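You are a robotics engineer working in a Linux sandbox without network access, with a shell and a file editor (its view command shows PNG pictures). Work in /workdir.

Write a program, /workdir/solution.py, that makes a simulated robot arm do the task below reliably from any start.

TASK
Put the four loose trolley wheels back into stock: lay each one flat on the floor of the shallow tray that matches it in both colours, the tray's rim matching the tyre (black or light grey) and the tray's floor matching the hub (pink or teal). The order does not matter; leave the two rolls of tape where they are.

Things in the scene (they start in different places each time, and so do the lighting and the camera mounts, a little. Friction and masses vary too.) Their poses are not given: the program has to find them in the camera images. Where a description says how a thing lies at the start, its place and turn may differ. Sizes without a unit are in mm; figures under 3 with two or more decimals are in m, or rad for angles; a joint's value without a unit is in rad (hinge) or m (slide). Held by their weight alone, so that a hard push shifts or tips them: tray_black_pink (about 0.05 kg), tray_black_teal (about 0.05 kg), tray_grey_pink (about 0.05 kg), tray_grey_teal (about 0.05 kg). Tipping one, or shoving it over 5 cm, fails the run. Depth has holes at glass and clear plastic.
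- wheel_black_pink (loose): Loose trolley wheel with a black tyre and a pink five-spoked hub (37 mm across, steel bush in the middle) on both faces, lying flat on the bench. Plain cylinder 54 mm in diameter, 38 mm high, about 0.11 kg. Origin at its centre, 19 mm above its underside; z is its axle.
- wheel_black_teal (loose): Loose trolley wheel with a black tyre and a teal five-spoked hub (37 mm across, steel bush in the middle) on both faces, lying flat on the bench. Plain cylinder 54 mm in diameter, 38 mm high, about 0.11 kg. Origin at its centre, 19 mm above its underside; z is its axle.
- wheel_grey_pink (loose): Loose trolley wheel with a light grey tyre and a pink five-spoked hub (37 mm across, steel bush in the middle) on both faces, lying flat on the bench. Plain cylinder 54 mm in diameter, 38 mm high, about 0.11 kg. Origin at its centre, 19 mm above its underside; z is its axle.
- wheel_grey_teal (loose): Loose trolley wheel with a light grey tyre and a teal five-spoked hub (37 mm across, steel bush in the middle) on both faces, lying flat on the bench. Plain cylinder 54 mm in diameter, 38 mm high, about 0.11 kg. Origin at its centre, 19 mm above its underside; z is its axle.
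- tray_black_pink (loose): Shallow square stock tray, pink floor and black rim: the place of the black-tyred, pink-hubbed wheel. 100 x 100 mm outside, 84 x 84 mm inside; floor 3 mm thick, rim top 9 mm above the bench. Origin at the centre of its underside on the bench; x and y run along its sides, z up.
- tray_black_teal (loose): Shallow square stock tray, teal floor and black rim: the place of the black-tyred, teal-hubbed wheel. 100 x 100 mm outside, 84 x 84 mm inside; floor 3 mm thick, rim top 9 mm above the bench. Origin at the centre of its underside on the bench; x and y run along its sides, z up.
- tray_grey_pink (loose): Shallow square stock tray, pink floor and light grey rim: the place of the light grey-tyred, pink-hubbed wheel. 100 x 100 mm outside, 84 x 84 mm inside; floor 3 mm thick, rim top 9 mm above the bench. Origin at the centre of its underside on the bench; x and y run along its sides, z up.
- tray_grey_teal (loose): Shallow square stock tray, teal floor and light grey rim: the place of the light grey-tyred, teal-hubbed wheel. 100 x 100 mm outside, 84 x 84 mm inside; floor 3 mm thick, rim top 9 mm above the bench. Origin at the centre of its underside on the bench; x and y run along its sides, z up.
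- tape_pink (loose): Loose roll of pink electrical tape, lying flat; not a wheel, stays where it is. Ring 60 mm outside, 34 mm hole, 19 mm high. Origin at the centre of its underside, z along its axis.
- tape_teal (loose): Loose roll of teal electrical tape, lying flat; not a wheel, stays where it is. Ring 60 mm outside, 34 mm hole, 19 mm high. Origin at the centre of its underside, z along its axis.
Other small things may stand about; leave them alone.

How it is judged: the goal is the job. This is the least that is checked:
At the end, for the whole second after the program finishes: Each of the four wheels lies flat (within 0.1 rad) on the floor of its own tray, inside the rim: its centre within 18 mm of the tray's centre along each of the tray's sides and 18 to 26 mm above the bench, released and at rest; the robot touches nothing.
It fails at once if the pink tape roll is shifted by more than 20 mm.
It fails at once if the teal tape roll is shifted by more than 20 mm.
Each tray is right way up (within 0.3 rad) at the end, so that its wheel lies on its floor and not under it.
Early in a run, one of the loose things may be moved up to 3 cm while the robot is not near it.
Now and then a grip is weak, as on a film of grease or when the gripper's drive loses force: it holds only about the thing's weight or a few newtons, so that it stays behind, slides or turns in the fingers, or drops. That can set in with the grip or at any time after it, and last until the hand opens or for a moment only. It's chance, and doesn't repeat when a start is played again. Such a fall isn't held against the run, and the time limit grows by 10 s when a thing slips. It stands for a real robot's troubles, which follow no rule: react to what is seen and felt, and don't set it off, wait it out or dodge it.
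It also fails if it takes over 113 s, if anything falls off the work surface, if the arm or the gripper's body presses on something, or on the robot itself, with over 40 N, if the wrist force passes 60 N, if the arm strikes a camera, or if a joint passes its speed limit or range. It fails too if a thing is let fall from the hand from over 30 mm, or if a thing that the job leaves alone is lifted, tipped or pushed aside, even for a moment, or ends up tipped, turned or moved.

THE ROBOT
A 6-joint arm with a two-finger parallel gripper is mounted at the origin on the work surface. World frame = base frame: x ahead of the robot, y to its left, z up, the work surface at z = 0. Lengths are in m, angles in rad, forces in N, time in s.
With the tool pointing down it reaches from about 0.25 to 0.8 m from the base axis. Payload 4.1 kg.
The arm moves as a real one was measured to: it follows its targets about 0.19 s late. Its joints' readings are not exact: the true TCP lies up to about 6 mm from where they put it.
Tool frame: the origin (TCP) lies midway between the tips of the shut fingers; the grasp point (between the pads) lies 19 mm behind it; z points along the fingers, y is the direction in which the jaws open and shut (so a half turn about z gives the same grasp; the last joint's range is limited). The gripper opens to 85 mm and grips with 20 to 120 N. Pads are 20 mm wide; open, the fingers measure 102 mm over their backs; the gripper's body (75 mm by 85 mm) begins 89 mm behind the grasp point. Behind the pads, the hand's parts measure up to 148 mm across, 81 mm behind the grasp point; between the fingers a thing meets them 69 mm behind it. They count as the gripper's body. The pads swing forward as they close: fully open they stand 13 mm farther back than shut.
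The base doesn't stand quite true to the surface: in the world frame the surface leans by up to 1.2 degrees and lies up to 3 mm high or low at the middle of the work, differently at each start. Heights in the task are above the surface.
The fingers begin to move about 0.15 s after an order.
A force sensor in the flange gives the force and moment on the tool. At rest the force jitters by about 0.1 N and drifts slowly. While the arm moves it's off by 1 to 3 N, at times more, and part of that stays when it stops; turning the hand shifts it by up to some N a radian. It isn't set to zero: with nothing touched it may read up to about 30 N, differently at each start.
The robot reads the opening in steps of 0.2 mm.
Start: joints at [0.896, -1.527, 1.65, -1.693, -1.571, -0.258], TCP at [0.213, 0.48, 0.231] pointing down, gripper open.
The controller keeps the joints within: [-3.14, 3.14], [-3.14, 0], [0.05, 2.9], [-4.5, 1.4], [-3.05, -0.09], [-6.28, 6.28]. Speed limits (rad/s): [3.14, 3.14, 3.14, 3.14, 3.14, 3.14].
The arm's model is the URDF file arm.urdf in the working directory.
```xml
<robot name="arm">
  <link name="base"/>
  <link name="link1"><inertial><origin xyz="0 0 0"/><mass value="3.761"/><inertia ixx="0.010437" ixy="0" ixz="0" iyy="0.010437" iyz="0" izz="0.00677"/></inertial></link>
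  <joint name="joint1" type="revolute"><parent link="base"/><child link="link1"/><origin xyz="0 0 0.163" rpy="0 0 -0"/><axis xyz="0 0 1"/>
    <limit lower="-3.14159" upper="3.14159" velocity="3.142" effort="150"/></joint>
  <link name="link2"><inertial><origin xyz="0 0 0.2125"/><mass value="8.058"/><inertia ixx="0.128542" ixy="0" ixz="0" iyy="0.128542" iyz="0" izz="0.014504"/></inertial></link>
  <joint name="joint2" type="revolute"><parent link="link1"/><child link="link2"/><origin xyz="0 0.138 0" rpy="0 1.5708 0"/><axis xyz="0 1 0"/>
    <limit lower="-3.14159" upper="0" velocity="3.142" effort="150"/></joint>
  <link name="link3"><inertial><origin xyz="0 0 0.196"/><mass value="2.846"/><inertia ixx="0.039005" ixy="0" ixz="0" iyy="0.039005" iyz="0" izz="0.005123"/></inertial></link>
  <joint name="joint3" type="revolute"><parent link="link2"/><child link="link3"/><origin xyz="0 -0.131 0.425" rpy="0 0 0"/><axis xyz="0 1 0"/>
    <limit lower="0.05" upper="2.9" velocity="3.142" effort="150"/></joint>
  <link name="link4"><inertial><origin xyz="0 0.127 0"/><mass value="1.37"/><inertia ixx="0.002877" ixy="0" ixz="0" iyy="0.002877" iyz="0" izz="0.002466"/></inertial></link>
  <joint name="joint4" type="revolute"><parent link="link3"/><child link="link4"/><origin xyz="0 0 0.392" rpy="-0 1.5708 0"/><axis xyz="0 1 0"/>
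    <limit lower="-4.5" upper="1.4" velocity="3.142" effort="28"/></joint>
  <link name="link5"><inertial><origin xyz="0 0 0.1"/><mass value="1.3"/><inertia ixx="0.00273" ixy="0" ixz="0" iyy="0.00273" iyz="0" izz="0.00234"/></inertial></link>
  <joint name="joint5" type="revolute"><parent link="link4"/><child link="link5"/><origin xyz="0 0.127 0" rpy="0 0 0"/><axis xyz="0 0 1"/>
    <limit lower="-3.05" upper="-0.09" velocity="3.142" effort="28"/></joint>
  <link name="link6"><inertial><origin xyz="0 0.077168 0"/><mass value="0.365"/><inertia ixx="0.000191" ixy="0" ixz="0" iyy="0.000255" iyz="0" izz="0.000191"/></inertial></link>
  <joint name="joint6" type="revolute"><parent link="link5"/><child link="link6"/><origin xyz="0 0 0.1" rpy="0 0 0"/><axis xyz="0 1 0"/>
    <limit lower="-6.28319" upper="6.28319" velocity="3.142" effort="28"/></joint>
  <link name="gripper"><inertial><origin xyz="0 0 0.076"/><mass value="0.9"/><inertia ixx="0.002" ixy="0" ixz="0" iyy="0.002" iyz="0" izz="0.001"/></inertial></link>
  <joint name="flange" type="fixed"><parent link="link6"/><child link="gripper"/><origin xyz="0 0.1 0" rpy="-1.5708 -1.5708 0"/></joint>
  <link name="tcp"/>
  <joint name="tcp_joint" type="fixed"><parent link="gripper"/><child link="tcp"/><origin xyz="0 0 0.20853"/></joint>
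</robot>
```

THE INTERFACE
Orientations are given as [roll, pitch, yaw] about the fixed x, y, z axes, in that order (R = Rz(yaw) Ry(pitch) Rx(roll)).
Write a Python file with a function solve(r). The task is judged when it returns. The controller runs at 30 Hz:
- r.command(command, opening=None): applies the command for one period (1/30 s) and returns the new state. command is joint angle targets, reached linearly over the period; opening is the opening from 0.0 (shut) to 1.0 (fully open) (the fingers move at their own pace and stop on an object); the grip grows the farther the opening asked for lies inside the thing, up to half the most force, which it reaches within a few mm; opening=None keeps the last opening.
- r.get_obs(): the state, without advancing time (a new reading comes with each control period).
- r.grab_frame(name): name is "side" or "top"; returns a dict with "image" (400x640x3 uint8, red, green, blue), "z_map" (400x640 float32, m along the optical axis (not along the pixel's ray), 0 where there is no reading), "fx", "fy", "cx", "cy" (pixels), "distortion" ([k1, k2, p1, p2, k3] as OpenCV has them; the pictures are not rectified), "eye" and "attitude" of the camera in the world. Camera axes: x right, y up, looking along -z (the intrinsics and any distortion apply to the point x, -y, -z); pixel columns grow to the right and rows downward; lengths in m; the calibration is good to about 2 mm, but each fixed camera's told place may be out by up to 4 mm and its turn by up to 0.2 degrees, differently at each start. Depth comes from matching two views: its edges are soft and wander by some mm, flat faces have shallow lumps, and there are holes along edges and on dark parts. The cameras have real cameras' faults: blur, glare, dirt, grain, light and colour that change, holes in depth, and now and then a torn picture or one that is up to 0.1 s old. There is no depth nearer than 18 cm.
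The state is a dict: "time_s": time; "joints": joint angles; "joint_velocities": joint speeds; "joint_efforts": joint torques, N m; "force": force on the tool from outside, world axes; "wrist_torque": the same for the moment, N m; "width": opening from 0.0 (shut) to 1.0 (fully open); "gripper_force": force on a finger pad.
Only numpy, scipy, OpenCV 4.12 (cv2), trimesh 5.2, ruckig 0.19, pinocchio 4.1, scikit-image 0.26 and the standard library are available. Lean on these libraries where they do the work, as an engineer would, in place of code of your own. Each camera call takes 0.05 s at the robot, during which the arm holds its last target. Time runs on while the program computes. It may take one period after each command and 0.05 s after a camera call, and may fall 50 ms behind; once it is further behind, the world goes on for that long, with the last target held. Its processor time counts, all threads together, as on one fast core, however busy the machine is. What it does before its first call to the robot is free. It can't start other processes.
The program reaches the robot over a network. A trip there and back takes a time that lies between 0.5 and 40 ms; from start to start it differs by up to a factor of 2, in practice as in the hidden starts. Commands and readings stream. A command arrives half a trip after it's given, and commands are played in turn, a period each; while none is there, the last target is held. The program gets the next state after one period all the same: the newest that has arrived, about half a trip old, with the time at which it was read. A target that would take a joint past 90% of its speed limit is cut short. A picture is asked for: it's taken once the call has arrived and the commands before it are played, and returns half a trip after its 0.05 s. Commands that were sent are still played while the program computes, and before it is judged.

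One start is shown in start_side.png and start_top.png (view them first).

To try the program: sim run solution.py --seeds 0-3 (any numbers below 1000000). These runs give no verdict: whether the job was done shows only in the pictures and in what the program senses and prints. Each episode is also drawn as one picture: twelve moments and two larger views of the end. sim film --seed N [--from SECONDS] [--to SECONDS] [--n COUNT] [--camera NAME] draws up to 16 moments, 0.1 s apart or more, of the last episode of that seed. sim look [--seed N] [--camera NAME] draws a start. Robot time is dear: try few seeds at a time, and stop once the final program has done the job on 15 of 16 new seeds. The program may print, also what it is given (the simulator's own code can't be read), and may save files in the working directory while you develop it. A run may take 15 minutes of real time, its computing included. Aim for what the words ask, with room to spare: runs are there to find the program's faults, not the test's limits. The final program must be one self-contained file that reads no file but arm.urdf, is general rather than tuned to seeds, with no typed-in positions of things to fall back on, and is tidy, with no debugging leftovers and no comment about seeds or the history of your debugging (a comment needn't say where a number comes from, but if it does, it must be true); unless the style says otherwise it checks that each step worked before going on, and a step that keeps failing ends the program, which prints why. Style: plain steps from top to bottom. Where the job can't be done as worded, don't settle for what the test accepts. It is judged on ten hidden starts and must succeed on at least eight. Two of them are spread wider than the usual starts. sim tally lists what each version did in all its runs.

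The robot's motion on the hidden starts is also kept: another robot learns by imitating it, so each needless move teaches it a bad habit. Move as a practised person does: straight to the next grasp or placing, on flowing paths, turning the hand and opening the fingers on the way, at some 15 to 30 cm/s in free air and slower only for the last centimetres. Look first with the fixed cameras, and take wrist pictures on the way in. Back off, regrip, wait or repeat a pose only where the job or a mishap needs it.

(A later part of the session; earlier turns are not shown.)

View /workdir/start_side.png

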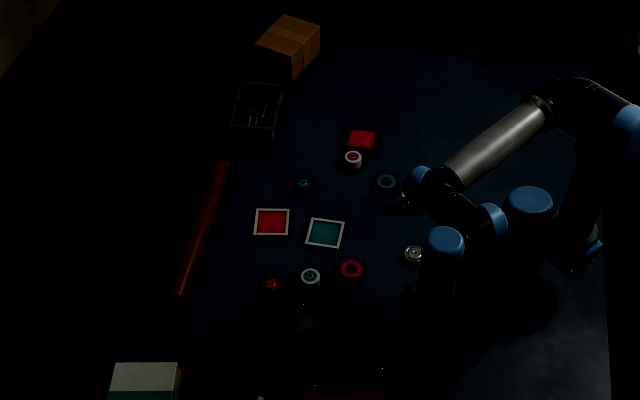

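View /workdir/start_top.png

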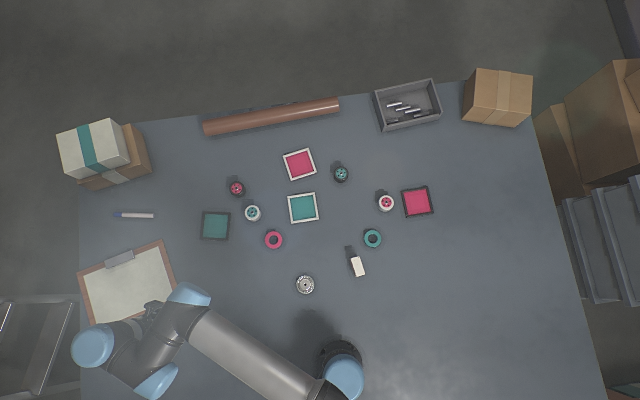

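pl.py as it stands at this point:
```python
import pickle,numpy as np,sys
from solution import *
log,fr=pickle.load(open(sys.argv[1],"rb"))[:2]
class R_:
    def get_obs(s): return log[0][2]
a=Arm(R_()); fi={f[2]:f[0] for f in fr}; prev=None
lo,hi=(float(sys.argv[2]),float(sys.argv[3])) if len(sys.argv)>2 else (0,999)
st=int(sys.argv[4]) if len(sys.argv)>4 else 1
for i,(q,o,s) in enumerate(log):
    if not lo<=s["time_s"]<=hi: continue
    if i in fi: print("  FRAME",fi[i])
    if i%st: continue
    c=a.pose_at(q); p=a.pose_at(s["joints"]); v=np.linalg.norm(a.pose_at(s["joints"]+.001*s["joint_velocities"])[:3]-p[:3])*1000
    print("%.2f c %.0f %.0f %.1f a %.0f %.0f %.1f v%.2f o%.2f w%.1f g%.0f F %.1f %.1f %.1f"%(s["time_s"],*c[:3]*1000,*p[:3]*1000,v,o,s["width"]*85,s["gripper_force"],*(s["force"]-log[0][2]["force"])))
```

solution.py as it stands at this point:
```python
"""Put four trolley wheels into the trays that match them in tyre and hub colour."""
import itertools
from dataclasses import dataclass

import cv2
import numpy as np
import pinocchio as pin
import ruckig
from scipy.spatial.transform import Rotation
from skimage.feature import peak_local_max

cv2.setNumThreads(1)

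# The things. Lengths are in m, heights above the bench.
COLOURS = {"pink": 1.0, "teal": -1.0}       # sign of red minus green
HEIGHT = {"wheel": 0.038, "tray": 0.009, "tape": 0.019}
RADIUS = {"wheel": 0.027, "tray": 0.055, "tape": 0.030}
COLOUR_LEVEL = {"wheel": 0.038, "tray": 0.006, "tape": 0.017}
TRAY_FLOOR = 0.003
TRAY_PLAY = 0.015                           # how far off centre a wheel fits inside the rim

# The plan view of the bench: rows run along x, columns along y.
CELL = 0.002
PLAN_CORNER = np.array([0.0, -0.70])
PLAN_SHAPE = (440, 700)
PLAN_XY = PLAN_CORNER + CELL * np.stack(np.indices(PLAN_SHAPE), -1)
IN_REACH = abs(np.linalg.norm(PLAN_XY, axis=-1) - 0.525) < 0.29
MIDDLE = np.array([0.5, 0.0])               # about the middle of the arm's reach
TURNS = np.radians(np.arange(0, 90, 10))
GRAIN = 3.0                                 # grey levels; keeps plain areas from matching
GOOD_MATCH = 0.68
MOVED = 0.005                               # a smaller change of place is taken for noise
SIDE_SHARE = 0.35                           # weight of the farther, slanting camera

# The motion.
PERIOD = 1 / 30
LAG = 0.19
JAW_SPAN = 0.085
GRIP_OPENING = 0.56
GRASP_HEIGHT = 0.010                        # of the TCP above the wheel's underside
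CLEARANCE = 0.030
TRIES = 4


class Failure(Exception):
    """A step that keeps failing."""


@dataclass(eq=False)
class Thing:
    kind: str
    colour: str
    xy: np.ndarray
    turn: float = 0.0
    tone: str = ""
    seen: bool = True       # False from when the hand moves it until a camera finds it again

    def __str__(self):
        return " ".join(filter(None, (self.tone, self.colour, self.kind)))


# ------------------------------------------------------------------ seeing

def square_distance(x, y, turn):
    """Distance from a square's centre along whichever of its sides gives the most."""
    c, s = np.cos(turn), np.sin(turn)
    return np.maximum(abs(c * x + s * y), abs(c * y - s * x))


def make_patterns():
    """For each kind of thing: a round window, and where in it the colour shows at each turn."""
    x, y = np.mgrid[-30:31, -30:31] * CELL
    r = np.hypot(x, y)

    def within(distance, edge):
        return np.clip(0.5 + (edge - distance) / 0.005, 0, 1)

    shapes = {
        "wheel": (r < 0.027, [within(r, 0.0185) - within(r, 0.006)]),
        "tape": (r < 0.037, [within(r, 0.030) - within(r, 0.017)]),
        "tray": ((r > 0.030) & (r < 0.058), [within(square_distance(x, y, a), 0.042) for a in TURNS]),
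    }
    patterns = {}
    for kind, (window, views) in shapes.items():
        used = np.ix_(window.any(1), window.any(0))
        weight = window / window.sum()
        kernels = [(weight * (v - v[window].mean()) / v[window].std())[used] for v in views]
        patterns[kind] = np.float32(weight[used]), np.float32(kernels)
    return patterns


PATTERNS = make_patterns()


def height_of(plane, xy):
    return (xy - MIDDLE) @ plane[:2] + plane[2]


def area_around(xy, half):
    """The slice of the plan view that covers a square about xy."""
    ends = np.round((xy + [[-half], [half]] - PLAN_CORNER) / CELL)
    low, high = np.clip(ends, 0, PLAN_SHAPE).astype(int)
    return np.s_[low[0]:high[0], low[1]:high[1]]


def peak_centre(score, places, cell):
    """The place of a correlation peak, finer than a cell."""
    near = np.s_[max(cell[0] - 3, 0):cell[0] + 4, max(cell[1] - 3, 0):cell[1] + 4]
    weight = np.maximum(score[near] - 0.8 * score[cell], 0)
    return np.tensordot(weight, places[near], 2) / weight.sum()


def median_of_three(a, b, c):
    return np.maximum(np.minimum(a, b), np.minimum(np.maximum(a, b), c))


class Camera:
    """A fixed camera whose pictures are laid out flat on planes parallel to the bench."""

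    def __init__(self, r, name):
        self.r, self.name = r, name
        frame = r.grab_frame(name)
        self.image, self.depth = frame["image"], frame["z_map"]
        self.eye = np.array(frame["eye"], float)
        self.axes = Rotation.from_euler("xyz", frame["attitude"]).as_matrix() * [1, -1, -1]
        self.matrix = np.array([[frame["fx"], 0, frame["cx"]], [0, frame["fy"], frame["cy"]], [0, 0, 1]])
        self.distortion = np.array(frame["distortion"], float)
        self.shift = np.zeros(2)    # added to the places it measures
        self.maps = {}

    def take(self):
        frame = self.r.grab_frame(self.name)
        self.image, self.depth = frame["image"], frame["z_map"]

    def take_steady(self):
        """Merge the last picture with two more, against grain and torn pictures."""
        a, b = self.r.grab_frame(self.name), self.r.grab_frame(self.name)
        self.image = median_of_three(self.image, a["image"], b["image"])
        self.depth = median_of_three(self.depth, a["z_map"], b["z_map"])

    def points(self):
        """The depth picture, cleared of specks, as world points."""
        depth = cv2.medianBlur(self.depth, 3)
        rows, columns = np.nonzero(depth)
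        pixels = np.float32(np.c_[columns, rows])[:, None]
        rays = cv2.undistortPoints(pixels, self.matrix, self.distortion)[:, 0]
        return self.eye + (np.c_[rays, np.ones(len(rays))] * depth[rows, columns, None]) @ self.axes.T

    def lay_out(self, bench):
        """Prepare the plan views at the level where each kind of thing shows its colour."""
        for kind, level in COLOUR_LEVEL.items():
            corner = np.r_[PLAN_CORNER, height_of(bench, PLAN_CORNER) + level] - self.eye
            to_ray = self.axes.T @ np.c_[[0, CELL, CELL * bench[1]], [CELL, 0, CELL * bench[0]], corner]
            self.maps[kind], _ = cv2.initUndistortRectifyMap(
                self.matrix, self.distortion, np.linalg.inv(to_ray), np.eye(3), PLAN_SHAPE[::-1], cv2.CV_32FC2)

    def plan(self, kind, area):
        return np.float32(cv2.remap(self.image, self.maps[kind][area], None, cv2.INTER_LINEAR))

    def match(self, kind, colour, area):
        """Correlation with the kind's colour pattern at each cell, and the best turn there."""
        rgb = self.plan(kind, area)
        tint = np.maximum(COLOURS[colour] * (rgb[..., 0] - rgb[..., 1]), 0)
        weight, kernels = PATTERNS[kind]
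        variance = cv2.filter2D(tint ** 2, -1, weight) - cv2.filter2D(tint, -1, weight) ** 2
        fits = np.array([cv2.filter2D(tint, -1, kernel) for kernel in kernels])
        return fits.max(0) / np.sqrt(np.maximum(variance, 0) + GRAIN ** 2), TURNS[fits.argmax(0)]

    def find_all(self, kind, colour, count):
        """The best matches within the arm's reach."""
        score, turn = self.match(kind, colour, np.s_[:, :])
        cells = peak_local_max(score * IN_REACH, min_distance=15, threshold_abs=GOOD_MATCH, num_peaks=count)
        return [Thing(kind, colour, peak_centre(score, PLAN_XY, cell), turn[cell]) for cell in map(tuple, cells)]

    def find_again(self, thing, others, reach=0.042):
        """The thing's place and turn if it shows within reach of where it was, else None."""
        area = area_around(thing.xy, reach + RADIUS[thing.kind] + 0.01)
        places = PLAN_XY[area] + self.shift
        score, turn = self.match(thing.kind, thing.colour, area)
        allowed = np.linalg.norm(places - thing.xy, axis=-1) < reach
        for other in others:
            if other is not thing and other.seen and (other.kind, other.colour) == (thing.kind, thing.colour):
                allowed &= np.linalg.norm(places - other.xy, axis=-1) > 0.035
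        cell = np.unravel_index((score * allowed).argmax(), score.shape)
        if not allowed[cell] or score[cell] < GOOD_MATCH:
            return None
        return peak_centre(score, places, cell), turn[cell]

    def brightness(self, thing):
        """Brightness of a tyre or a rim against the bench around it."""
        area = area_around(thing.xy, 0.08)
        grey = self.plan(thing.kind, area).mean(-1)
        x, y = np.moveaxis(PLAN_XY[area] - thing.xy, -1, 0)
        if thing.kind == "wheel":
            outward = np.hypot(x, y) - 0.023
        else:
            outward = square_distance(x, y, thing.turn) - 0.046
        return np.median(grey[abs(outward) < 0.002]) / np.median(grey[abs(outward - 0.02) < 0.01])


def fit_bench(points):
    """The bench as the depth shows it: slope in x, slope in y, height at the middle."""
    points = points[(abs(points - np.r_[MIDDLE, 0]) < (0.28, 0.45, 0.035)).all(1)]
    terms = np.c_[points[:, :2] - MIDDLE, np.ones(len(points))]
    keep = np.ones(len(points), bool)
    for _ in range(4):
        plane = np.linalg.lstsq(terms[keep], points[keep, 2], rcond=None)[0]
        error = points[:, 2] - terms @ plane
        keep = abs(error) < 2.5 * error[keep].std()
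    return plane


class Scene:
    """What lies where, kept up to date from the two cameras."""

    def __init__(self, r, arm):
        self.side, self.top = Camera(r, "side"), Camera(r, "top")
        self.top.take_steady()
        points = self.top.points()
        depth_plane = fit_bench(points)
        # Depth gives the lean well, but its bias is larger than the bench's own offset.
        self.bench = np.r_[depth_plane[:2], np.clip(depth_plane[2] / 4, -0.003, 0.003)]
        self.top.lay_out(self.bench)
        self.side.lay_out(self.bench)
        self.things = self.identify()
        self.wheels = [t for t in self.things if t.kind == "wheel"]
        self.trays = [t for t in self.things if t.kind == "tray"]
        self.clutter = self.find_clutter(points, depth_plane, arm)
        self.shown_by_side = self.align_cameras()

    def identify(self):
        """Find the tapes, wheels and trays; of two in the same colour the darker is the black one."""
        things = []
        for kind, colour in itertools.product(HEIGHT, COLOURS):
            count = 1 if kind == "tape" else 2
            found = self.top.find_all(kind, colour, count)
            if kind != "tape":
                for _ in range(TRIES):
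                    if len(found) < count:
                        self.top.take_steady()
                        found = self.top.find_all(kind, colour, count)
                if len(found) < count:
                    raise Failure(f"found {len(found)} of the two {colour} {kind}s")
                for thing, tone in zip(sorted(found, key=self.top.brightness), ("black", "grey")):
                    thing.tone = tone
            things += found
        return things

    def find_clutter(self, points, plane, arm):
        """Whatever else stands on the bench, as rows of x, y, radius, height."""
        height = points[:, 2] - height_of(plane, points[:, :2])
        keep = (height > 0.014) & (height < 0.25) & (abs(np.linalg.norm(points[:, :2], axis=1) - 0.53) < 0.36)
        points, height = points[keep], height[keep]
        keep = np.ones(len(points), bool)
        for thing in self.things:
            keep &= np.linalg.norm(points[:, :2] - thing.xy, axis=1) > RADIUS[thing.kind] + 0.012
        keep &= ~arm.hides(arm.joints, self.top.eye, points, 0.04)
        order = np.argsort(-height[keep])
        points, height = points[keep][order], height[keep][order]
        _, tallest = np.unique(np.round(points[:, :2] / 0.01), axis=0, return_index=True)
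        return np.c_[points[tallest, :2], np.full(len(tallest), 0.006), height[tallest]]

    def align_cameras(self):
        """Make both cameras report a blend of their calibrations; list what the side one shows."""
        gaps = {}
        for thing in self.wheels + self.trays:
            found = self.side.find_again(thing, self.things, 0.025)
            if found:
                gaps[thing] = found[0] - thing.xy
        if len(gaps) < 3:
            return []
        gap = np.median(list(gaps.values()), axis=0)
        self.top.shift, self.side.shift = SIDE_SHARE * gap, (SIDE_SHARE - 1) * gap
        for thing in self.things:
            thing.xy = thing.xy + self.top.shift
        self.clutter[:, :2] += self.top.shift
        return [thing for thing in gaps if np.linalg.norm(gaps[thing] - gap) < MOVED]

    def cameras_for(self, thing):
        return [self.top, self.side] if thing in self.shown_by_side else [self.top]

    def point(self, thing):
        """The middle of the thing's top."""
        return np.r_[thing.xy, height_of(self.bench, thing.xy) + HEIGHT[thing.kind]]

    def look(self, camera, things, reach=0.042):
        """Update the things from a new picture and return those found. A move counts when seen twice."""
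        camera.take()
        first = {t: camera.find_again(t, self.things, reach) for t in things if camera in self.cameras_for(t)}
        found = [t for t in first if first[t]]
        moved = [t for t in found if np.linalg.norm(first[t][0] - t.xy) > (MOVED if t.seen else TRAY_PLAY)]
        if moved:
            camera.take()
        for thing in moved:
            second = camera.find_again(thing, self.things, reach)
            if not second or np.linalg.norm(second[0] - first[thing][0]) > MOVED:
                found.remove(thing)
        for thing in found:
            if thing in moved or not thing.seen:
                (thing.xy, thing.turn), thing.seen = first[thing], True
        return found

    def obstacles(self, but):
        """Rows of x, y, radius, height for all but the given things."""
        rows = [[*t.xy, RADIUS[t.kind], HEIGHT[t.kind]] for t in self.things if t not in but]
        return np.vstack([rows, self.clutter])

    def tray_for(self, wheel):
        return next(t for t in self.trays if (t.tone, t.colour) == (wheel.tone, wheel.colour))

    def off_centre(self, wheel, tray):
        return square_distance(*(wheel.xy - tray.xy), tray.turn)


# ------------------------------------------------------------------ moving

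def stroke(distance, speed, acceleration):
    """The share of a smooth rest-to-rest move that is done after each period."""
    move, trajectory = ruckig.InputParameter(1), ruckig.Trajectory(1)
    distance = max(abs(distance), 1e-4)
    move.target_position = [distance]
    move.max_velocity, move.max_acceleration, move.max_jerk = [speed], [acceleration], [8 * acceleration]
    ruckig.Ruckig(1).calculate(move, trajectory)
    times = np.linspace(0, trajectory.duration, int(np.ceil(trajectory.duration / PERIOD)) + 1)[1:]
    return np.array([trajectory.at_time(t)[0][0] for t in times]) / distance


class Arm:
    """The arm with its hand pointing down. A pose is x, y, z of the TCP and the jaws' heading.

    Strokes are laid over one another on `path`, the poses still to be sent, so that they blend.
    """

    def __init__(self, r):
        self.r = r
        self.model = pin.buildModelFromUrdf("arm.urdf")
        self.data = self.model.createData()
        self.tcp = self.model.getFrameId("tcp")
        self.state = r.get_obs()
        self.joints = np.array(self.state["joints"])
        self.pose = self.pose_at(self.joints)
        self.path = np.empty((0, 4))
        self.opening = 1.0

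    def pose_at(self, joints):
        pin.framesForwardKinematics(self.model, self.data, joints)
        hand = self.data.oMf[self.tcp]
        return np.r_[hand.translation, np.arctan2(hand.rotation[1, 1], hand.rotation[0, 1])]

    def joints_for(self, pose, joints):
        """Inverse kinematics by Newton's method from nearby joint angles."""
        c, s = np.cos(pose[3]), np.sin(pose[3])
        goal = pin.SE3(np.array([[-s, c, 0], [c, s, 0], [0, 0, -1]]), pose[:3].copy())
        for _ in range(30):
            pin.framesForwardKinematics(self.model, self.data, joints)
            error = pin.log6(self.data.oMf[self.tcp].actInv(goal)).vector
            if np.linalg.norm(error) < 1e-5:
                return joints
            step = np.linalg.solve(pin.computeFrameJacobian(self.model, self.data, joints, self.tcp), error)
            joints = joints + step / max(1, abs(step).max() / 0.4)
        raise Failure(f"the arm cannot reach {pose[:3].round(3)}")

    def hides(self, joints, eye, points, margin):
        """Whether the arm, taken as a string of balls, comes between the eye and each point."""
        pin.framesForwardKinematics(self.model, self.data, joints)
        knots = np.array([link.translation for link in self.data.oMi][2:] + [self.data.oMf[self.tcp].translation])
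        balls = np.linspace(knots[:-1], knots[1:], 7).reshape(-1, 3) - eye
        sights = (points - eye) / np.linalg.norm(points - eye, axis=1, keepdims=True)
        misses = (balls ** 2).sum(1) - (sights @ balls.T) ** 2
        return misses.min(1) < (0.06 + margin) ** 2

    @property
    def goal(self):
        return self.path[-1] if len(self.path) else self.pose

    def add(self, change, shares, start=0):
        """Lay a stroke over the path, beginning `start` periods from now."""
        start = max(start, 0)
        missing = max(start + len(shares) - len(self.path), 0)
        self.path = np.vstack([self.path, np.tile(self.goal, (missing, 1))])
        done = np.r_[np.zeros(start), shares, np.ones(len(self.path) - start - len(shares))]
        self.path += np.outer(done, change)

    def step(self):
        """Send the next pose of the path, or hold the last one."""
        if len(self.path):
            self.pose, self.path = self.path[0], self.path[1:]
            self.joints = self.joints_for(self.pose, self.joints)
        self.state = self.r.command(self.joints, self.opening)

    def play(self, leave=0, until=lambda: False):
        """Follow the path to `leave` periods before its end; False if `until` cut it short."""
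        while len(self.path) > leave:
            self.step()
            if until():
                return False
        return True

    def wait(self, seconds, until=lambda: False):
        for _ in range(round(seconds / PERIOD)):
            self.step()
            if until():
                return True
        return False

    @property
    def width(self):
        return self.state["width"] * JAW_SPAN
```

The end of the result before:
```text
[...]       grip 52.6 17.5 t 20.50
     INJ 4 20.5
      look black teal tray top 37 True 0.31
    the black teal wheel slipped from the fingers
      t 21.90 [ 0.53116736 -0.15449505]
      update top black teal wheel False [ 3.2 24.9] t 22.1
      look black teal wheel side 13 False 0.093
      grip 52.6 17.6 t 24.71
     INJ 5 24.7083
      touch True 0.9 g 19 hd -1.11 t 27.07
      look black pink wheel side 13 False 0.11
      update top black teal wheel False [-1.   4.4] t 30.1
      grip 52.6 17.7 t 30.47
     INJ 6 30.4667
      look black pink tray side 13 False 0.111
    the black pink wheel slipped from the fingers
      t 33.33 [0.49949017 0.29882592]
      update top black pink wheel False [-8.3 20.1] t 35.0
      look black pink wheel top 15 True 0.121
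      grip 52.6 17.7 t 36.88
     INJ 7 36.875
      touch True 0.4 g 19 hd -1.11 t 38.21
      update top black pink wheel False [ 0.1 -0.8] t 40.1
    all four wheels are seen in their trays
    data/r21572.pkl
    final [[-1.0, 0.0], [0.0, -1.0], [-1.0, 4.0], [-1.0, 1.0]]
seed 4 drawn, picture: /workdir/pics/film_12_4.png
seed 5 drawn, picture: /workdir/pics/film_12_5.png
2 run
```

```bash
cd /workdir; python3 pl.py data/r26616.pkl 4.7 5.3; echo; python3 pl.py data/r26616.pkl 7.2 10.8 2; echo; python3 pl.py data/r26616.pkl 27.4 28.3; echo; python3 pl.py data/r21572.pkl 32.8 33.6
python3 - <<'E'
import pickle,cv2,numpy as np
log,fr=pickle.load(open("data/r21572.pkl","rb"))
o=[f[1]["image"][60:340,180:520,::-1] for f in fr if f[0]=="side"][:10]
while len(o)<10:o.append(o[0]*0)
cv2.imwrite("a.png",np.vstack([np.hstack(o[:5]),np.hstack(o[5:])]))
E
```

View /workdir/a.png

```text
4.70 c 493 288 23.4 a 488 287 44.9 v0.11 o0.61 w52.6 g19 F 1.5 -0.1 -0.1
4.73 c 493 288 18.8 a 489 287 41.4 v0.12 o0.61 w52.6 g19 F 2.1 0.2 0.2
4.77 c 493 288 14.4 a 491 288 37.6 v0.12 o0.61 w52.6 g19 F 1.4 -1.0 0.0
4.80 c 493 288 10.4 a 491 288 33.6 v0.12 o0.61 w52.6 g19 F 1.3 -0.8 0.0
4.83 c 493 288 7.0 a 492 288 29.4 v0.13 o0.61 w52.6 g19 F 1.7 0.7 0.4
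4.87 c 493 288 4.3 a 492 288 25.2 v0.12 o0.61 w52.6 g19 F 2.0 1.4 -0.1
4.90 c 493 288 2.3 a 493 288 21.1 v0.12 o0.61 w52.6 g19 F 2.1 0.4 -1.5
4.93 c 493 288 1.1 a 493 288 17.2 v0.11 o0.61 w52.6 g19 F 0.3 0.7 -0.5
4.97 c 493 288 0.1 a 493 288 13.6 v0.10 o0.61 w52.6 g19 F 0.1 0.4 -1.5
5.00 c 493 288 -0.5 a 494 288 11.4 v0.06 o0.61 w52.6 g24 F -4.9 -0.6 42.7
5.03 c 493 288 11.4 a 495 289 10.0 v0.05 o1.00 w52.6 g25 F -5.6 -0.4 44.1
  FRAME top
5.19 c 493 288 11.4 a 494 288 8.9 v0.02 o1.00 w56.3 g0 F 0.8 0.2 -0.4
5.22 c 493 288 11.4 a 493 288 9.3 v0.02 o1.00 w61.0 g0 F 1.6 0.4 0.1
5.26 c 493 288 11.8 a 493 288 9.8 v0.01 o1.00 w65.9 g0 F 1.1 -0.4 0.5
5.29 c 493 288 12.7 a 493 288 10.2 v0.01 o1.00 w71.0 g0 F 1.2 0.1 1.1

7.22 c 475 458 8.9 a 475 458 9.5 v0.01 o0.61 w75.5 g0 F 1.3 0.0 0.1
7.29 c 475 458 8.9 a 475 458 9.2 v0.00 o0.61 w65.4 g0 F 1.7 0.0 0.2
7.36 c 475 458 8.9 a 475 458 9.0 v0.00 o0.61 w55.6 g0 F 1.6 0.4 0.2
7.42 c 475 458 8.9 a 475 458 9.2 v0.00 o0.61 w52.6 g20 F 0.4 -0.2 4.0
7.49 c 475 458 9.3 a 475 458 9.3 v0.00 o0.64 w52.6 g20 F 0.7 -0.0 4.0
7.56 c 475 458 12.5 a 475 458 9.3 v0.00 o0.64 w52.6 g20 F 1.3 0.7 2.1
7.62 c 475 458 20.6 a 475 458 9.7 v0.02 o0.64 w54.3 g0 F 1.6 0.3 -0.8
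7.69 c 475 458 33.1 a 475 458 12.2 v0.06 o0.64 w54.3 g0 F 1.3 0.2 -1.0
7.76 c 475 458 47.4 a 475 458 17.9 v0.11 o0.64 w54.3 g0 F 2.2 -0.0 -1.8
7.83 c 475 455 61.1 a 475 458 27.1 v0.16 o0.61 w54.3 g0 F 1.7 -0.2 -1.3
7.89 c 475 449 71.6 a 475 457 38.7 v0.18 o0.61 w54.3 g0 F 2.0 1.1 -1.1
7.96 c 475 439 77.1 a 475 455 50.9 v0.18 o0.61 w52.4 g0 F 0.3 2.5 -0.2
8.03 c 475 426 78.6 a 475 451 61.7 v0.17 o0.50 w52.4 g0 F 0.8 1.6 0.9
8.09 c 475 415 78.6 a 476 444 69.4 v0.16 o0.50 w52.4 g0 F 0.4 0.3 -0.3
8.16 c 475 409 78.6 a 476 434 74.0 v0.16 o0.50 w47.4 g0 F 1.7 -0.2 0.1
8.22 c 475 408 78.6 a 476 424 76.4 v0.14 o1.00 w42.5 g0 F 1.6 0.5 0.4
  FRAME side
8.42 c 475 408 78.3 a 475 410 78.4 v0.03 o1.00 w50.9 g0 F 0.6 0.4 -0.3
8.48 c 475 410 76.7 a 475 409 78.5 v0.01 o1.00 w60.7 g0 F 0.3 0.4 0.0
8.55 c 475 416 74.7 a 475 409 78.2 v0.01 o1.00 w70.8 g0 F 1.0 0.2 -0.2
8.62 c 474 424 72.8 a 475 410 77.2 v0.04 o1.00 w80.6 g0 F 1.3 -1.0 0.4
8.68 c 474 435 70.9 a 475 414 75.8 v0.08 o1.00 w85.1 g0 F 1.3 -0.7 -0.1
8.75 c 473 444 68.7 a 475 421 74.1 v0.11 o1.00 w85.1 g0 F 0.6 -0.8 -0.8
8.82 c 473 452 64.9 a 474 429 72.3 v0.13 o1.00 w85.1 g0 F 0.9 -0.7 -0.3
8.88 c 473 455 59.3 a 474 437 70.1 v0.13 o1.00 w85.1 g0 F 1.5 0.7 1.2
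8.95 c 473 456 52.3 a 474 444 66.8 v0.11 o1.00 w85.1 g0 F 1.6 0.8 0.8
9.02 c 473 456 44.6 a 473 450 62.3 v0.10 o1.00 w85.1 g0 F 1.3 0.6 0.4
9.08 c 473 456 37.6 a 473 453 56.4 v0.10 o1.00 w85.1 g0 F 0.9 0.4 1.5
9.15 c 473 456 33.0 a 473 455 49.7 v0.10 o1.00 w85.1 g0 F 1.2 1.0 1.3
9.22 c 473 456 31.2 a 473 456 43.3 v0.09 o1.00 w85.1 g0 F 1.4 0.5 1.0
9.28 c 473 456 30.5 a 473 456 38.1 v0.07 o1.00 w85.1 g0 F 1.1 -0.5 -1.4
9.35 c 473 456 29.3 a 473 456 34.6 v0.04 o1.00 w85.1 g0 F 0.3 0.1 0.5
9.42 c 473 456 27.7 a 473 456 32.4 v0.03 o1.00 w85.1 g0 F 0.5 0.7 0.2
9.48 c 473 456 26.1 a 473 456 30.6 v0.02 o1.00 w85.1 g0 F 1.2 0.0 1.1
9.55 c 473 456 24.4 a 473 456 29.0 v0.02 o1.00 w85.1 g0 F 1.4 0.1 1.0
9.62 c 473 456 22.8 a 473 456 27.3 v0.02 o1.00 w85.1 g0 F 0.9 -0.5 0.7
9.68 c 473 456 21.1 a 473 456 25.7 v0.02 o1.00 w85.1 g0 F 1.5 0.2 0.7
9.75 c 473 456 19.5 a 473 456 24.0 v0.02 o1.00 w85.1 g0 F 1.2 0.0 0.4
9.82 c 473 456 17.9 a 473 456 22.4 v0.02 o1.00 w85.1 g0 F 1.7 -0.6 0.3
9.88 c 473 456 16.2 a 473 456 20.8 v0.02 o1.00 w85.1 g0 F 0.6 -0.4 1.0
9.95 c 473 456 14.6 a 473 456 19.1 v0.02 o1.00 w85.1 g0 F 0.9 -0.4 0.1
10.02 c 473 456 12.9 a 473 456 17.5 v0.02 o1.00 w85.1 g0 F 0.8 -0.1 -0.2
10.08 c 473 456 11.3 a 473 456 15.8 v0.02 o1.00 w85.1 g0 F 0.4 0.9 -0.1
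10.15 c 473 456 9.8 a 473 456 14.2 v0.03 o1.00 w85.1 g0 F 0.2 0.1 0.5
10.22 c 473 456 9.0 a 473 456 12.6 v0.02 o1.00 w85.1 g0 F 0.9 0.8 0.7
10.28 c 473 456 8.9 a 473 456 11.1 v0.02 o1.00 w85.1 g0 F 0.5 -0.1 0.5
  FRAME top
10.42 c 473 456 8.9 a 473 456 9.5 v0.01 o0.61 w85.1 g0 F 0.0 0.3 0.4
10.48 c 473 456 8.9 a 473 456 9.2 v0.00 o0.61 w80.4 g0 F 0.4 -0.1 0.5
10.55 c 473 456 8.9 a 473 456 9.0 v0.00 o0.61 w70.3 g0 F 0.4 0.0 0.8
10.62 c 473 456 8.9 a 473 456 9.0 v0.00 o0.61 w60.5 g0 F 0.2 0.2 0.5
10.68 c 473 456 8.9 a 473 456 9.1 v0.01 o0.61 w52.9 g16 F -0.5 -0.1 6.5
10.75 c 473 456 9.0 a 473 456 9.2 v0.00 o0.61 w52.6 g20 F -0.0 0.3 3.6

27.40 c 657 194 52.6 a 680 159 52.0 v0.20 o0.61 w52.6 g20 F 1.2 -0.4 -2.6
27.43 c 653 200 52.6 a 676 165 52.2 v0.22 o0.61 w52.6 g20 F 2.0 -0.8 -2.2
27.47 c 650 206 52.4 a 672 171 52.3 v0.23 o0.61 w52.6 g20 F 0.9 -0.5 -2.8
27.50 c 647 210 51.8 a 668 177 52.3 v0.23 o0.61 w52.6 g20 F 1.7 -0.4 -1.1
27.53 c 645 214 50.7 a 664 184 52.3 v0.22 o0.64 w52.6 g20 F 0.5 0.5 -0.7
27.57 c 643 217 48.9 a 660 190 52.3 v0.21 o0.64 w52.6 g20 F 0.3 0.4 -0.6
27.60 c 642 219 46.3 a 657 196 52.1 v0.19 o0.64 w52.6 g20 F -0.4 0.6 -0.8
27.63 c 641 220 43.2 a 653 201 51.6 v0.17 o0.64 w52.6 g20 F -0.2 -0.3 -0.8
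27.67 c 640 221 39.5 a 651 205 50.7 v0.15 o0.61 w53.1 g11 F -0.2 0.5 -1.4
27.70 c 640 221 35.6 a 648 209 49.5 v0.13 o0.61 w54.3 g0 F 0.4 0.9 0.9
27.73 c 640 221 31.6 a 646 212 47.7 v0.11 o0.61 w54.3 g0 F 0.4 0.6 0.4
27.77 c 640 221 27.7 a 645 215 45.5 v0.11 o0.61 w54.3 g0 F -0.4 0.4 0.7
27.80 c 640 221 24.1 a 644 217 42.8 v0.10 o0.61 w53.8 g0 F 0.5 2.2 1.3
27.83 c 640 221 20.9 a 643 218 39.9 v0.08 o0.61 w52.6 g8 F 1.6 -1.9 14.3
27.87 c 640 221 18.4 a 643 219 37.4 v0.08 o0.61 w52.6 g11 F 1.4 -3.2 20.5
27.90 c 640 221 16.6 a 643 219 34.8 v0.08 o0.61 w52.6 g13 F 1.9 -2.9 23.6
27.93 c 640 221 15.5 a 643 220 32.1 v0.08 o0.61 w52.6 g14 F 3.1 -3.6 27.2
27.97 c 640 221 32.1 a 643 220 29.5 v0.07 o1.00 w52.6 g16 F 3.7 -3.4 28.9
  FRAME top
28.06 c 640 221 32.1 a 643 221 27.1 v0.04 o1.00 w52.6 g16 F 2.6 0.3 8.3
28.09 c 640 221 32.1 a 641 221 27.5 v0.04 o1.00 w52.6 g15 F 0.2 0.6 -1.1
28.12 c 640 221 32.1 a 641 221 28.0 v0.03 o1.00 w56.1 g0 F 0.3 0.4 -0.9
28.16 c 640 221 32.1 a 640 221 28.8 v0.03 o1.00 w61.0 g0 F 0.5 0.1 -0.6
28.19 c 640 221 32.5 a 640 221 29.7 v0.02 o1.00 w65.9 g0 F 1.0 0.1 -0.4
28.23 c 640 221 33.5 a 640 221 30.4 v0.02 o1.00 w70.8 g0 F 0.7 -0.3 -0.4
28.26 c 640 221 35.6 a 640 221 30.9 v0.02 o1.00 w75.7 g0 F 0.9 -0.4 -0.7
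28.29 c 640 221 38.8 a 640 221 31.5 v0.02 o1.00 w80.9 g0 F 1.1 -0.2 -0.6

32.83 c 499 300 66.3 a 499 285 81.9 v0.14 o0.64 w52.6 g18 F 2.9 -0.5 -0.5
32.86 c 499 300 61.7 a 499 289 79.9 v0.12 o0.64 w52.6 g18 F 2.8 -0.7 -1.0
32.89 c 499 300 57.1 a 499 292 77.3 v0.12 o0.64 w52.6 g18 F 2.2 -0.2 -0.5
32.92 c 499 300 52.5 a 499 294 74.2 v0.12 o0.61 w53.1 g10 F 2.7 0.2 -0.9
32.96 c 499 300 47.8 a 499 296 70.7 v0.12 o0.61 w54.3 g0 F 2.3 0.9 0.6
32.99 c 499 300 43.2 a 499 297 66.9 v0.12 o0.61 w54.3 g0 F 2.1 0.8 0.9
33.02 c 499 300 38.8 a 499 298 62.9 v0.13 o0.61 w54.3 g0 F 1.9 -0.2 1.0
33.06 c 499 300 34.7 a 499 298 58.7 v0.13 o0.61 w53.8 g0 F 2.5 -0.5 0.2
33.09 c 499 300 31.2 a 499 299 54.3 v0.13 o0.61 w52.4 g0 F 2.7 -0.3 0.2
33.12 c 499 300 54.3 a 499 299 50.0 v0.13 o0.50 w52.4 g0 F 2.4 -0.8 -0.2
33.16 c 499 300 54.3 a 499 299 46.1 v0.10 o0.50 w52.4 g1 F 3.6 -0.4 -1.8
33.19 c 499 300 54.3 a 500 300 45.6 v0.02 o0.50 w52.4 g10 F 1.6 -2.8 19.7
33.23 c 499 300 54.3 a 500 300 46.5 v0.03 o0.50 w52.4 g0 F 3.1 -0.9 -0.8
33.26 c 499 300 54.3 a 499 300 47.7 v0.04 o0.50 w51.6 g0 F 3.0 0.2 0.1
33.29 c 499 300 54.3 a 499 300 49.2 v0.04 o0.50 w47.4 g0 F 2.9 -0.4 0.5
33.33 c 499 300 54.3 a 499 300 50.5 v0.04 o0.50 w43.3 g0 F 2.7 -0.1 -0.2
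  FRAME top
33.42 c 499 300 54.4 a 499 300 52.8 v0.02 o1.00 w42.5 g0 F 1.8 -0.8 -0.1
33.45 c 499 300 54.7 a 499 300 53.3 v0.01 o1.00 w42.5 g0 F 2.0 -0.3 -0.5
33.48 c 499 300 55.7 a 499 300 53.6 v0.01 o1.00 w42.5 g0 F 2.0 -0.7 -0.3
33.52 c 499 300 57.5 a 499 300 53.9 v0.01 o1.00 w42.5 g0 F 2.3 -0.5 -1.0
33.55 c 499 300 60.5 a 499 300 54.2 v0.01 o1.00 w43.0 g0 F 1.9 -0.9 -1.0
33.58 c 499 300 64.5 a 499 300 54.7 v0.02 o1.00 w47.2 g0 F 2.0 -0.7 -0.8
```

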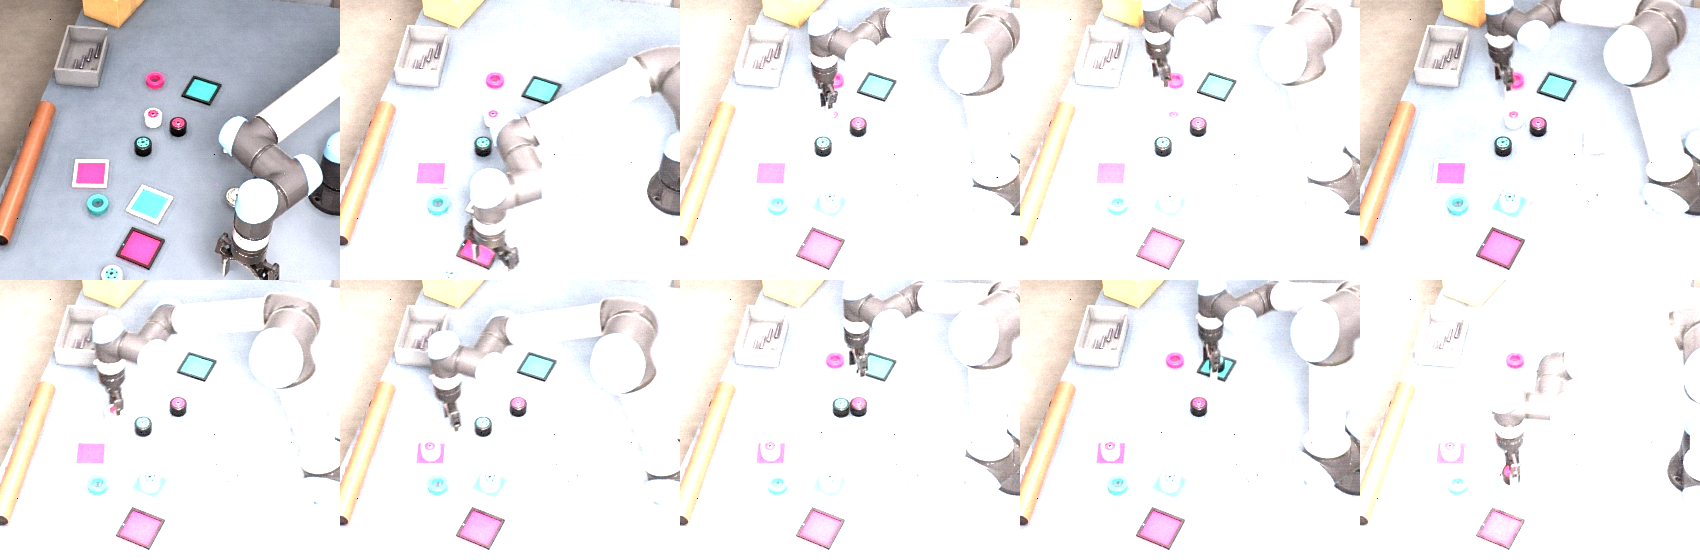

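```bash
cd /workdir; python3 - <<'E'
s=open("dev.py").read()
def rep(a,b):
    global s
    assert s.count(a)==1,(s.count(a),a); s=s.replace(a,b)
rep("import itertools\n","import itertools\nfrom collections import deque\n")
rep("MOVED = 0.006                               # a smaller change of place is taken for noise",'NOISE = {"top": 0.005, "side": 0.009}       # a smaller change of place is not taken for a move')
rep("gap) < MOVED]",'gap) < NOISE["side"] / 2]')
rep("> (MOVED if t.seen else TRAY_PLAY)]","> (noise if t.seen else TRAY_PLAY)]")
rep("[thing][0]) > MOVED:","[thing][0]) > noise:")
rep("        camera.take()\n        first","        noise = NOISE[camera.name]\n        camera.take()\n        first")
rep("GRIP = 0.615                                # about 20 N:","GRIP = 0.617                                # light:")
rep("TOUCH_FORCE = 5.0","TOUCH_FORCE, STRIKE_FORCE = 6.0, 10.0       # N")
rep('''            self.joints = self.joints_for(self.pose, self.joints)
        self.state = self.r.command(self.joints, self.opening)
''','''        self.joints = self.joints_for(self.pose, self.joints)
        self.state = self.r.command(self.joints, self.opening)
        self.recent_forces.append(self.state["force"][2])

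    def feeler(self, force):
        """A test of whether the hand is pushed up by this much more than it has been just now."""
        rest = np.median(self.recent_forces)
        return lambda: self.state["force"][2] - rest > force
''')
rep("        self.opening = 1.0\n\n    def pose_at",'        self.opening = 1.0\n        self.recent_forces = deque([self.state["force"][2]], maxlen=9)\n\n    def pose_at')
rep('''    rest = arm.state["force"][2]
    wheel.seen''','''    wheel.seen''')
rep('until=lambda: arm.state["force"][2] - rest > 2 * TOUCH_FORCE',"until=arm.feeler(STRIKE_FORCE)")
rep('''    rest = arm.state["force"][2]
    arm.add''','''    arm.add''')
rep('until=lambda: arm.state["force"][2] - rest > TOUCH_FORCE',"until=arm.feeler(TOUCH_FORCE)")
open("dev.py","w").write(s)
E
cat dev.py wrap.txt > e1.py; sim run e1.py --seeds 6-13 | grep -v "  look.*True\|update top.*False \[.\?[0-4]\..* .\?[0-4]\.\|drawn"
```

```text
seed 6: ran (27.17 s, 0.78 s of it while the program computed)
  peaks (forces smoothed over 0.04 s; joint_speed as a share of its limit): {'wrist_N': 18.79, 'joint_speed': 0.21}
  printed:
    t 0.9167 [-0.0135 -0.      0.0023] [0.0011 0.0001] 8
      grip 52.9 16.2 t 4.87
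      touch True -0.4 g 17 hd -0.42 t 7.43
      update top black pink tray True [-17.6  -9.7] t 7.6
      grip 52.9 16.0 t 9.93
      touch True 0.6 g 17 hd -0.33 t 12.82
      grip 52.9 16.1 t 15.61
      touch True 2.5 g 17 hd -0.33 t 18.87
      grip 52.9 16.2 t 21.51
      touch True -0.0 g 17 hd -0.33 t 24.11
    all four wheels are seen in their trays
    data/r25587.pkl
    final [[-0.0, 1.0], [-1.0, -0.0], [-1.0, -0.0], [-1.0, -1.0]]
seed 7: ran (29.67 s, 1.12 s of it while the program computed)
  peaks (forces smoothed over 0.04 s; joint_speed as a share of its limit): {'wrist_N': 16.45, 'joint_speed': 0.25}
  printed:
    t 1.0167 [0.0112 0.0149 0.0005] [0.0014 0.0005] 8
      grip 52.9 16.1 t 3.47
      update top grey teal tray True [22.9  8.1] t 4.5
      touch True -1.1 g 17 hd -0.42 t 6.38
      look grey teal wheel side 13 False 0.111
      grip 52.9 16.2 t 9.76
      touch True -0.4 g 17 hd -0.42 t 12.22
      look black pink wheel side 13 False 0.104
      grip 52.9 16.2 t 15.45
      touch True -0.4 g 17 hd -0.42 t 18.41
      grip 52.9 16.1 t 22.22
      touch True -0.3 g 17 hd -0.42 t 26.65
    all four wheels are seen in their trays
    data/r19801.pkl
    final [[-1.0, 2.0], [-1.0, 2.0], [0.0, 4.0], [-1.0, 2.0]]
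seed 8: ran (24.94 s, 0.75 s of it while the program computed)
  peaks (forces smoothed over 0.04 s; joint_speed as a share of its limit): {'wrist_N': 21.43, 'joint_speed': 0.25}
  printed:
    t 0.7667 [-0.0071 -0.002   0.0019] [-0.0014 -0.0016] 6
      update top black pink tray True [16.7  4.6] t 3.7
      grip 52.9 15.5 t 4.03
      touch True 0.4 g 16 hd -0.42 t 6.26
      grip 52.9 15.5 t 9.33
      touch True 0.6 g 16 hd -0.42 t 11.49
      grip 52.9 15.7 t 14.67
      touch True -1.2 g 17 hd -0.42 t 17.06
      grip 52.9 15.6 t 20.19
      touch True -0.1 g 17 hd -0.42 t 21.96
    all four wheels are seen in their trays
    data/r25820.pkl
    final [[-3.0, 2.0], [1.0, 0.0], [0.0, -0.0], [-2.0, 2.0]]
seed 9: ran (28.01 s, 0.61 s of it while the program computed)
  peaks (forces smoothed over 0.04 s; joint_speed as a share of its limit): {'wrist_N': 17.52, 'joint_speed': 0.22}
  printed:
    t 0.775 [-0.0147 -0.0074  0.0003] [-0.0017  0.0036] 8
      update top black teal wheel True [-14.1  20.2] t 2.8
      grip 52.9 15.9 t 3.09
      touch True 0.4 g 17 hd -1.29 t 6.15
      grip 52.9 15.8 t 9.15
      touch True -0.3 g 17 hd -1.29 t 12.14
      grip 52.9 15.8 t 14.47
      touch True 0.4 g 17 hd -1.29 t 18.79
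      grip 52.9 15.7 t 21.21
      touch True 1.9 g 16 hd -1.29 t 24.80
    all four wheels are seen in their trays
    data/r26709.pkl
    final [[1.0, 3.0], [-3.0, 3.0], [1.0, 3.0], [-3.0, 5.0]]
seed 10: ran (25.62 s, 0.59 s of it while the program computed)
  peaks (forces smoothed over 0.04 s; joint_speed as a share of its limit): {'wrist_N': 22.34, 'joint_speed': 0.21}
  printed:
    t 0.6833 [-0.0149  0.0106 -0.0001] [-0.0013  0.0028] 8
      grip 52.9 16.4 t 2.92
      touch True 1.7 g 17 hd -0.42 t 5.08
      update top grey teal tray True [-14.1  10.3] t 5.2
      grip 52.9 16.6 t 8.38
      touch True 0.2 g 18 hd -0.42 t 11.71
      grip 52.9 16.9 t 14.91
      touch True -0.7 g 18 hd -0.42 t 17.91
      grip 52.9 16.5 t 20.19
      touch True -0.3 g 17 hd -0.42 t 22.56
    all four wheels are seen in their trays
    data/r27143.pkl
    final [[-3.0, -0.0], [-1.0, 0.0], [-1.0, 1.0], [-4.0, 3.0]]
seed 11: ran (26.26 s, 0.64 s of it while the program computed)
  peaks (forces smoothed over 0.04 s; joint_speed as a share of its limit): {'wrist_N': 15.95, 'joint_speed': 0.2}
  printed:
    t 0.825 [ 0.005  -0.0082 -0.0018] [0.0029 0.0003] 8
      grip 52.9 16.1 t 3.42
      touch True -1.1 g 17 hd -0.42 t 7.22
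      grip 52.9 16.2 t 9.77
      touch True -0.9 g 17 hd -0.42 t 11.80
      grip 52.9 16.0 t 14.32
      touch True 1.0 g 17 hd -0.42 t 17.98
      look grey teal wheel side 13 False 0.106
      grip 52.9 16.3 t 21.21
      touch True -0.8 g 17 hd -0.42 t 23.20
    all four wheels are seen in their trays
    data/r22459.pkl
    final [[-3.0, 4.0], [-3.0, 4.0], [-3.0, 2.0], [-4.0, 2.0]]
seed 12: ran (27.37 s, 0.6 s of it while the program computed)
  peaks (forces smoothed over 0.04 s; joint_speed as a share of its limit): {'wrist_N': 15.0, 'joint_speed': 0.23}
  printed:
    t 0.7667 [ 0.0145 -0.0069 -0.0001] [0.001  0.0001] 6
      update top black teal tray True [20.2  8.8] t 3.5
      grip 52.9 16.2 t 3.75
      touch True 0.4 g 17 hd -1.03 t 6.21
      grip 52.9 16.1 t 9.23
      touch True 1.3 g 17 hd -1.03 t 13.20
      grip 52.9 17.2 t 16.12
      look grey teal tray side 13 False 0.104
      touch True -0.4 g 18 hd -1.03 t 18.08
      grip 52.9 16.7 t 20.71
      touch True 1.9 g 18 hd -1.03 t 24.43
    all four wheels are seen in their trays
    data/r19348.pkl
    final [[2.0, -0.0], [-2.0, 3.0], [-1.0, 3.0], [-0.0, 2.0]]
seed 13: ran (28.18 s, 0.63 s of it while the program computed)
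  peaks (forces smoothed over 0.04 s; joint_speed as a share of its limit): {'wrist_N': 12.89, 'joint_speed': 0.36}
  printed:
    t 0.7583 [-0.0091  0.0045  0.0006] [-0.0027 -0.    ] 8
      grip 52.9 16.2 t 3.45
      update top grey teal tray True [ 15.  -20.6] t 5.7
      touch True -0.3 g 17 hd -0.42 t 7.67
      grip 52.9 15.7 t 10.57
      touch True 1.5 g 16 hd -0.42 t 13.63
      grip 52.9 15.8 t 16.09
      touch True 1.1 g 17 hd -0.42 t 19.49
      grip 52.9 16.0 t 22.09
      touch True 1.5 g 17 hd 0.19 t 24.99
    all four wheels are seen in their trays
    data/r23730.pkl
    final [[-0.0, -1.0], [-2.0, -1.0], [-2.0, 1.0], [-2.0, 1.0]]
8 run
```

```bash
cd /workdir; cat > inj2.txt <<'E'

_hf=head_for; N={"pick":0,"put":0}
def head_for(arm,scene,thing,carried=None):
    seen=_hf(arm,scene,thing,carried); k="put" if carried else "pick"; N[k]+=1
    h=arm.goal[3]; j=np.array([np.cos(h),np.sin(h)]); p=np.array([-j[1],j[0]])
    off={("pick",1):.026*j,("pick",3):.022*p,("put",1):.021*p,("put",4):.02*j}.get((k,N[k]))
    if off is not None:
        print(" INJ",k,N[k],arm.state["time_s"]); add_crossing(arm,arm.goal[:2]+off,h); return False
    return seen
_id=Scene.identify; F=[0]
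def identify(s):
    F[0]+=1
    if F[0]==1: raise Failure("injected")
    return _id(s)
Scene.identify=identify
E
cat dev.py wrap.txt inj2.txt > e2.py; sim run e2.py --seeds 14
```

```text
seed 14: ran (44.98 s, 0.51 s of it while the program computed)
  peaks (forces smoothed over 0.04 s; joint_speed as a share of its limit): {'wrist_N': 29.63, 'joint_speed': 0.2}
  printed:
    injected: looking again
    t 2.3833 [ 0.0083 -0.0083  0.0008] [ 0.002  -0.0019] 6
      look grey teal wheel side 21 False 0.119
     INJ pick 1 4.0833
    a finger struck something at the grey teal wheel
      update top grey teal wheel False [-14.3   5. ] t 7.7
      look grey teal wheel side 17 True 0.099
      grip 52.9 16.0 t 9.79
      look grey teal tray top 33 True 0.297
     INJ put 1 11.8917
      touch True 5.4 g 17 hd -0.42 t 13.62
     INJ pick 3 13.8083
      grip 52.4 0.0 t 16.18
    the fingers missed the grey teal wheel
      update top grey teal wheel False [ 0.3 -0.2] t 17.8
      look grey teal wheel top 17 True 0.105
      grip 52.9 21.4 t 19.76
      touch True -0.4 g 22 hd -0.42 t 21.19
      look black pink wheel top 15 True 0.129
      update top grey teal wheel False [-1.9  2.8] t 23.4
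      grip 52.9 16.4 t 23.78
      look black pink tray side 15 True 0.109
      touch True -0.4 g 17 hd -0.42 t 25.68
      update top black pink wheel False [-2.8  1.4] t 28.6
      grip 52.9 16.3 t 28.94
      look grey pink tray side 13 True 0.112
     INJ put 4 30.675
      touch True 2.2 g 17 hd -0.42 t 31.93
      grip 52.9 16.3 t 34.42
      touch True 0.2 g 17 hd -0.42 t 35.79
      look black teal wheel top 21 True 0.168
      update top grey pink wheel False [-3.  -0.5] t 37.9
      grip 52.9 15.8 t 38.27
      look black teal tray top 29 True 0.261
      touch True 0.4 g 17 hd -0.42 t 41.94
      update top black teal wheel False [-1.8  4. ] t 43.6
    all four wheels are seen in their trays
    data/r20784.pkl
    final [[-3.0, 1.0], [-3.0, -1.0], [-2.0, 4.0], [-2.0, 3.0]]
seed 14 drawn, picture: /workdir/pics/film_21_14.png
1 run
```

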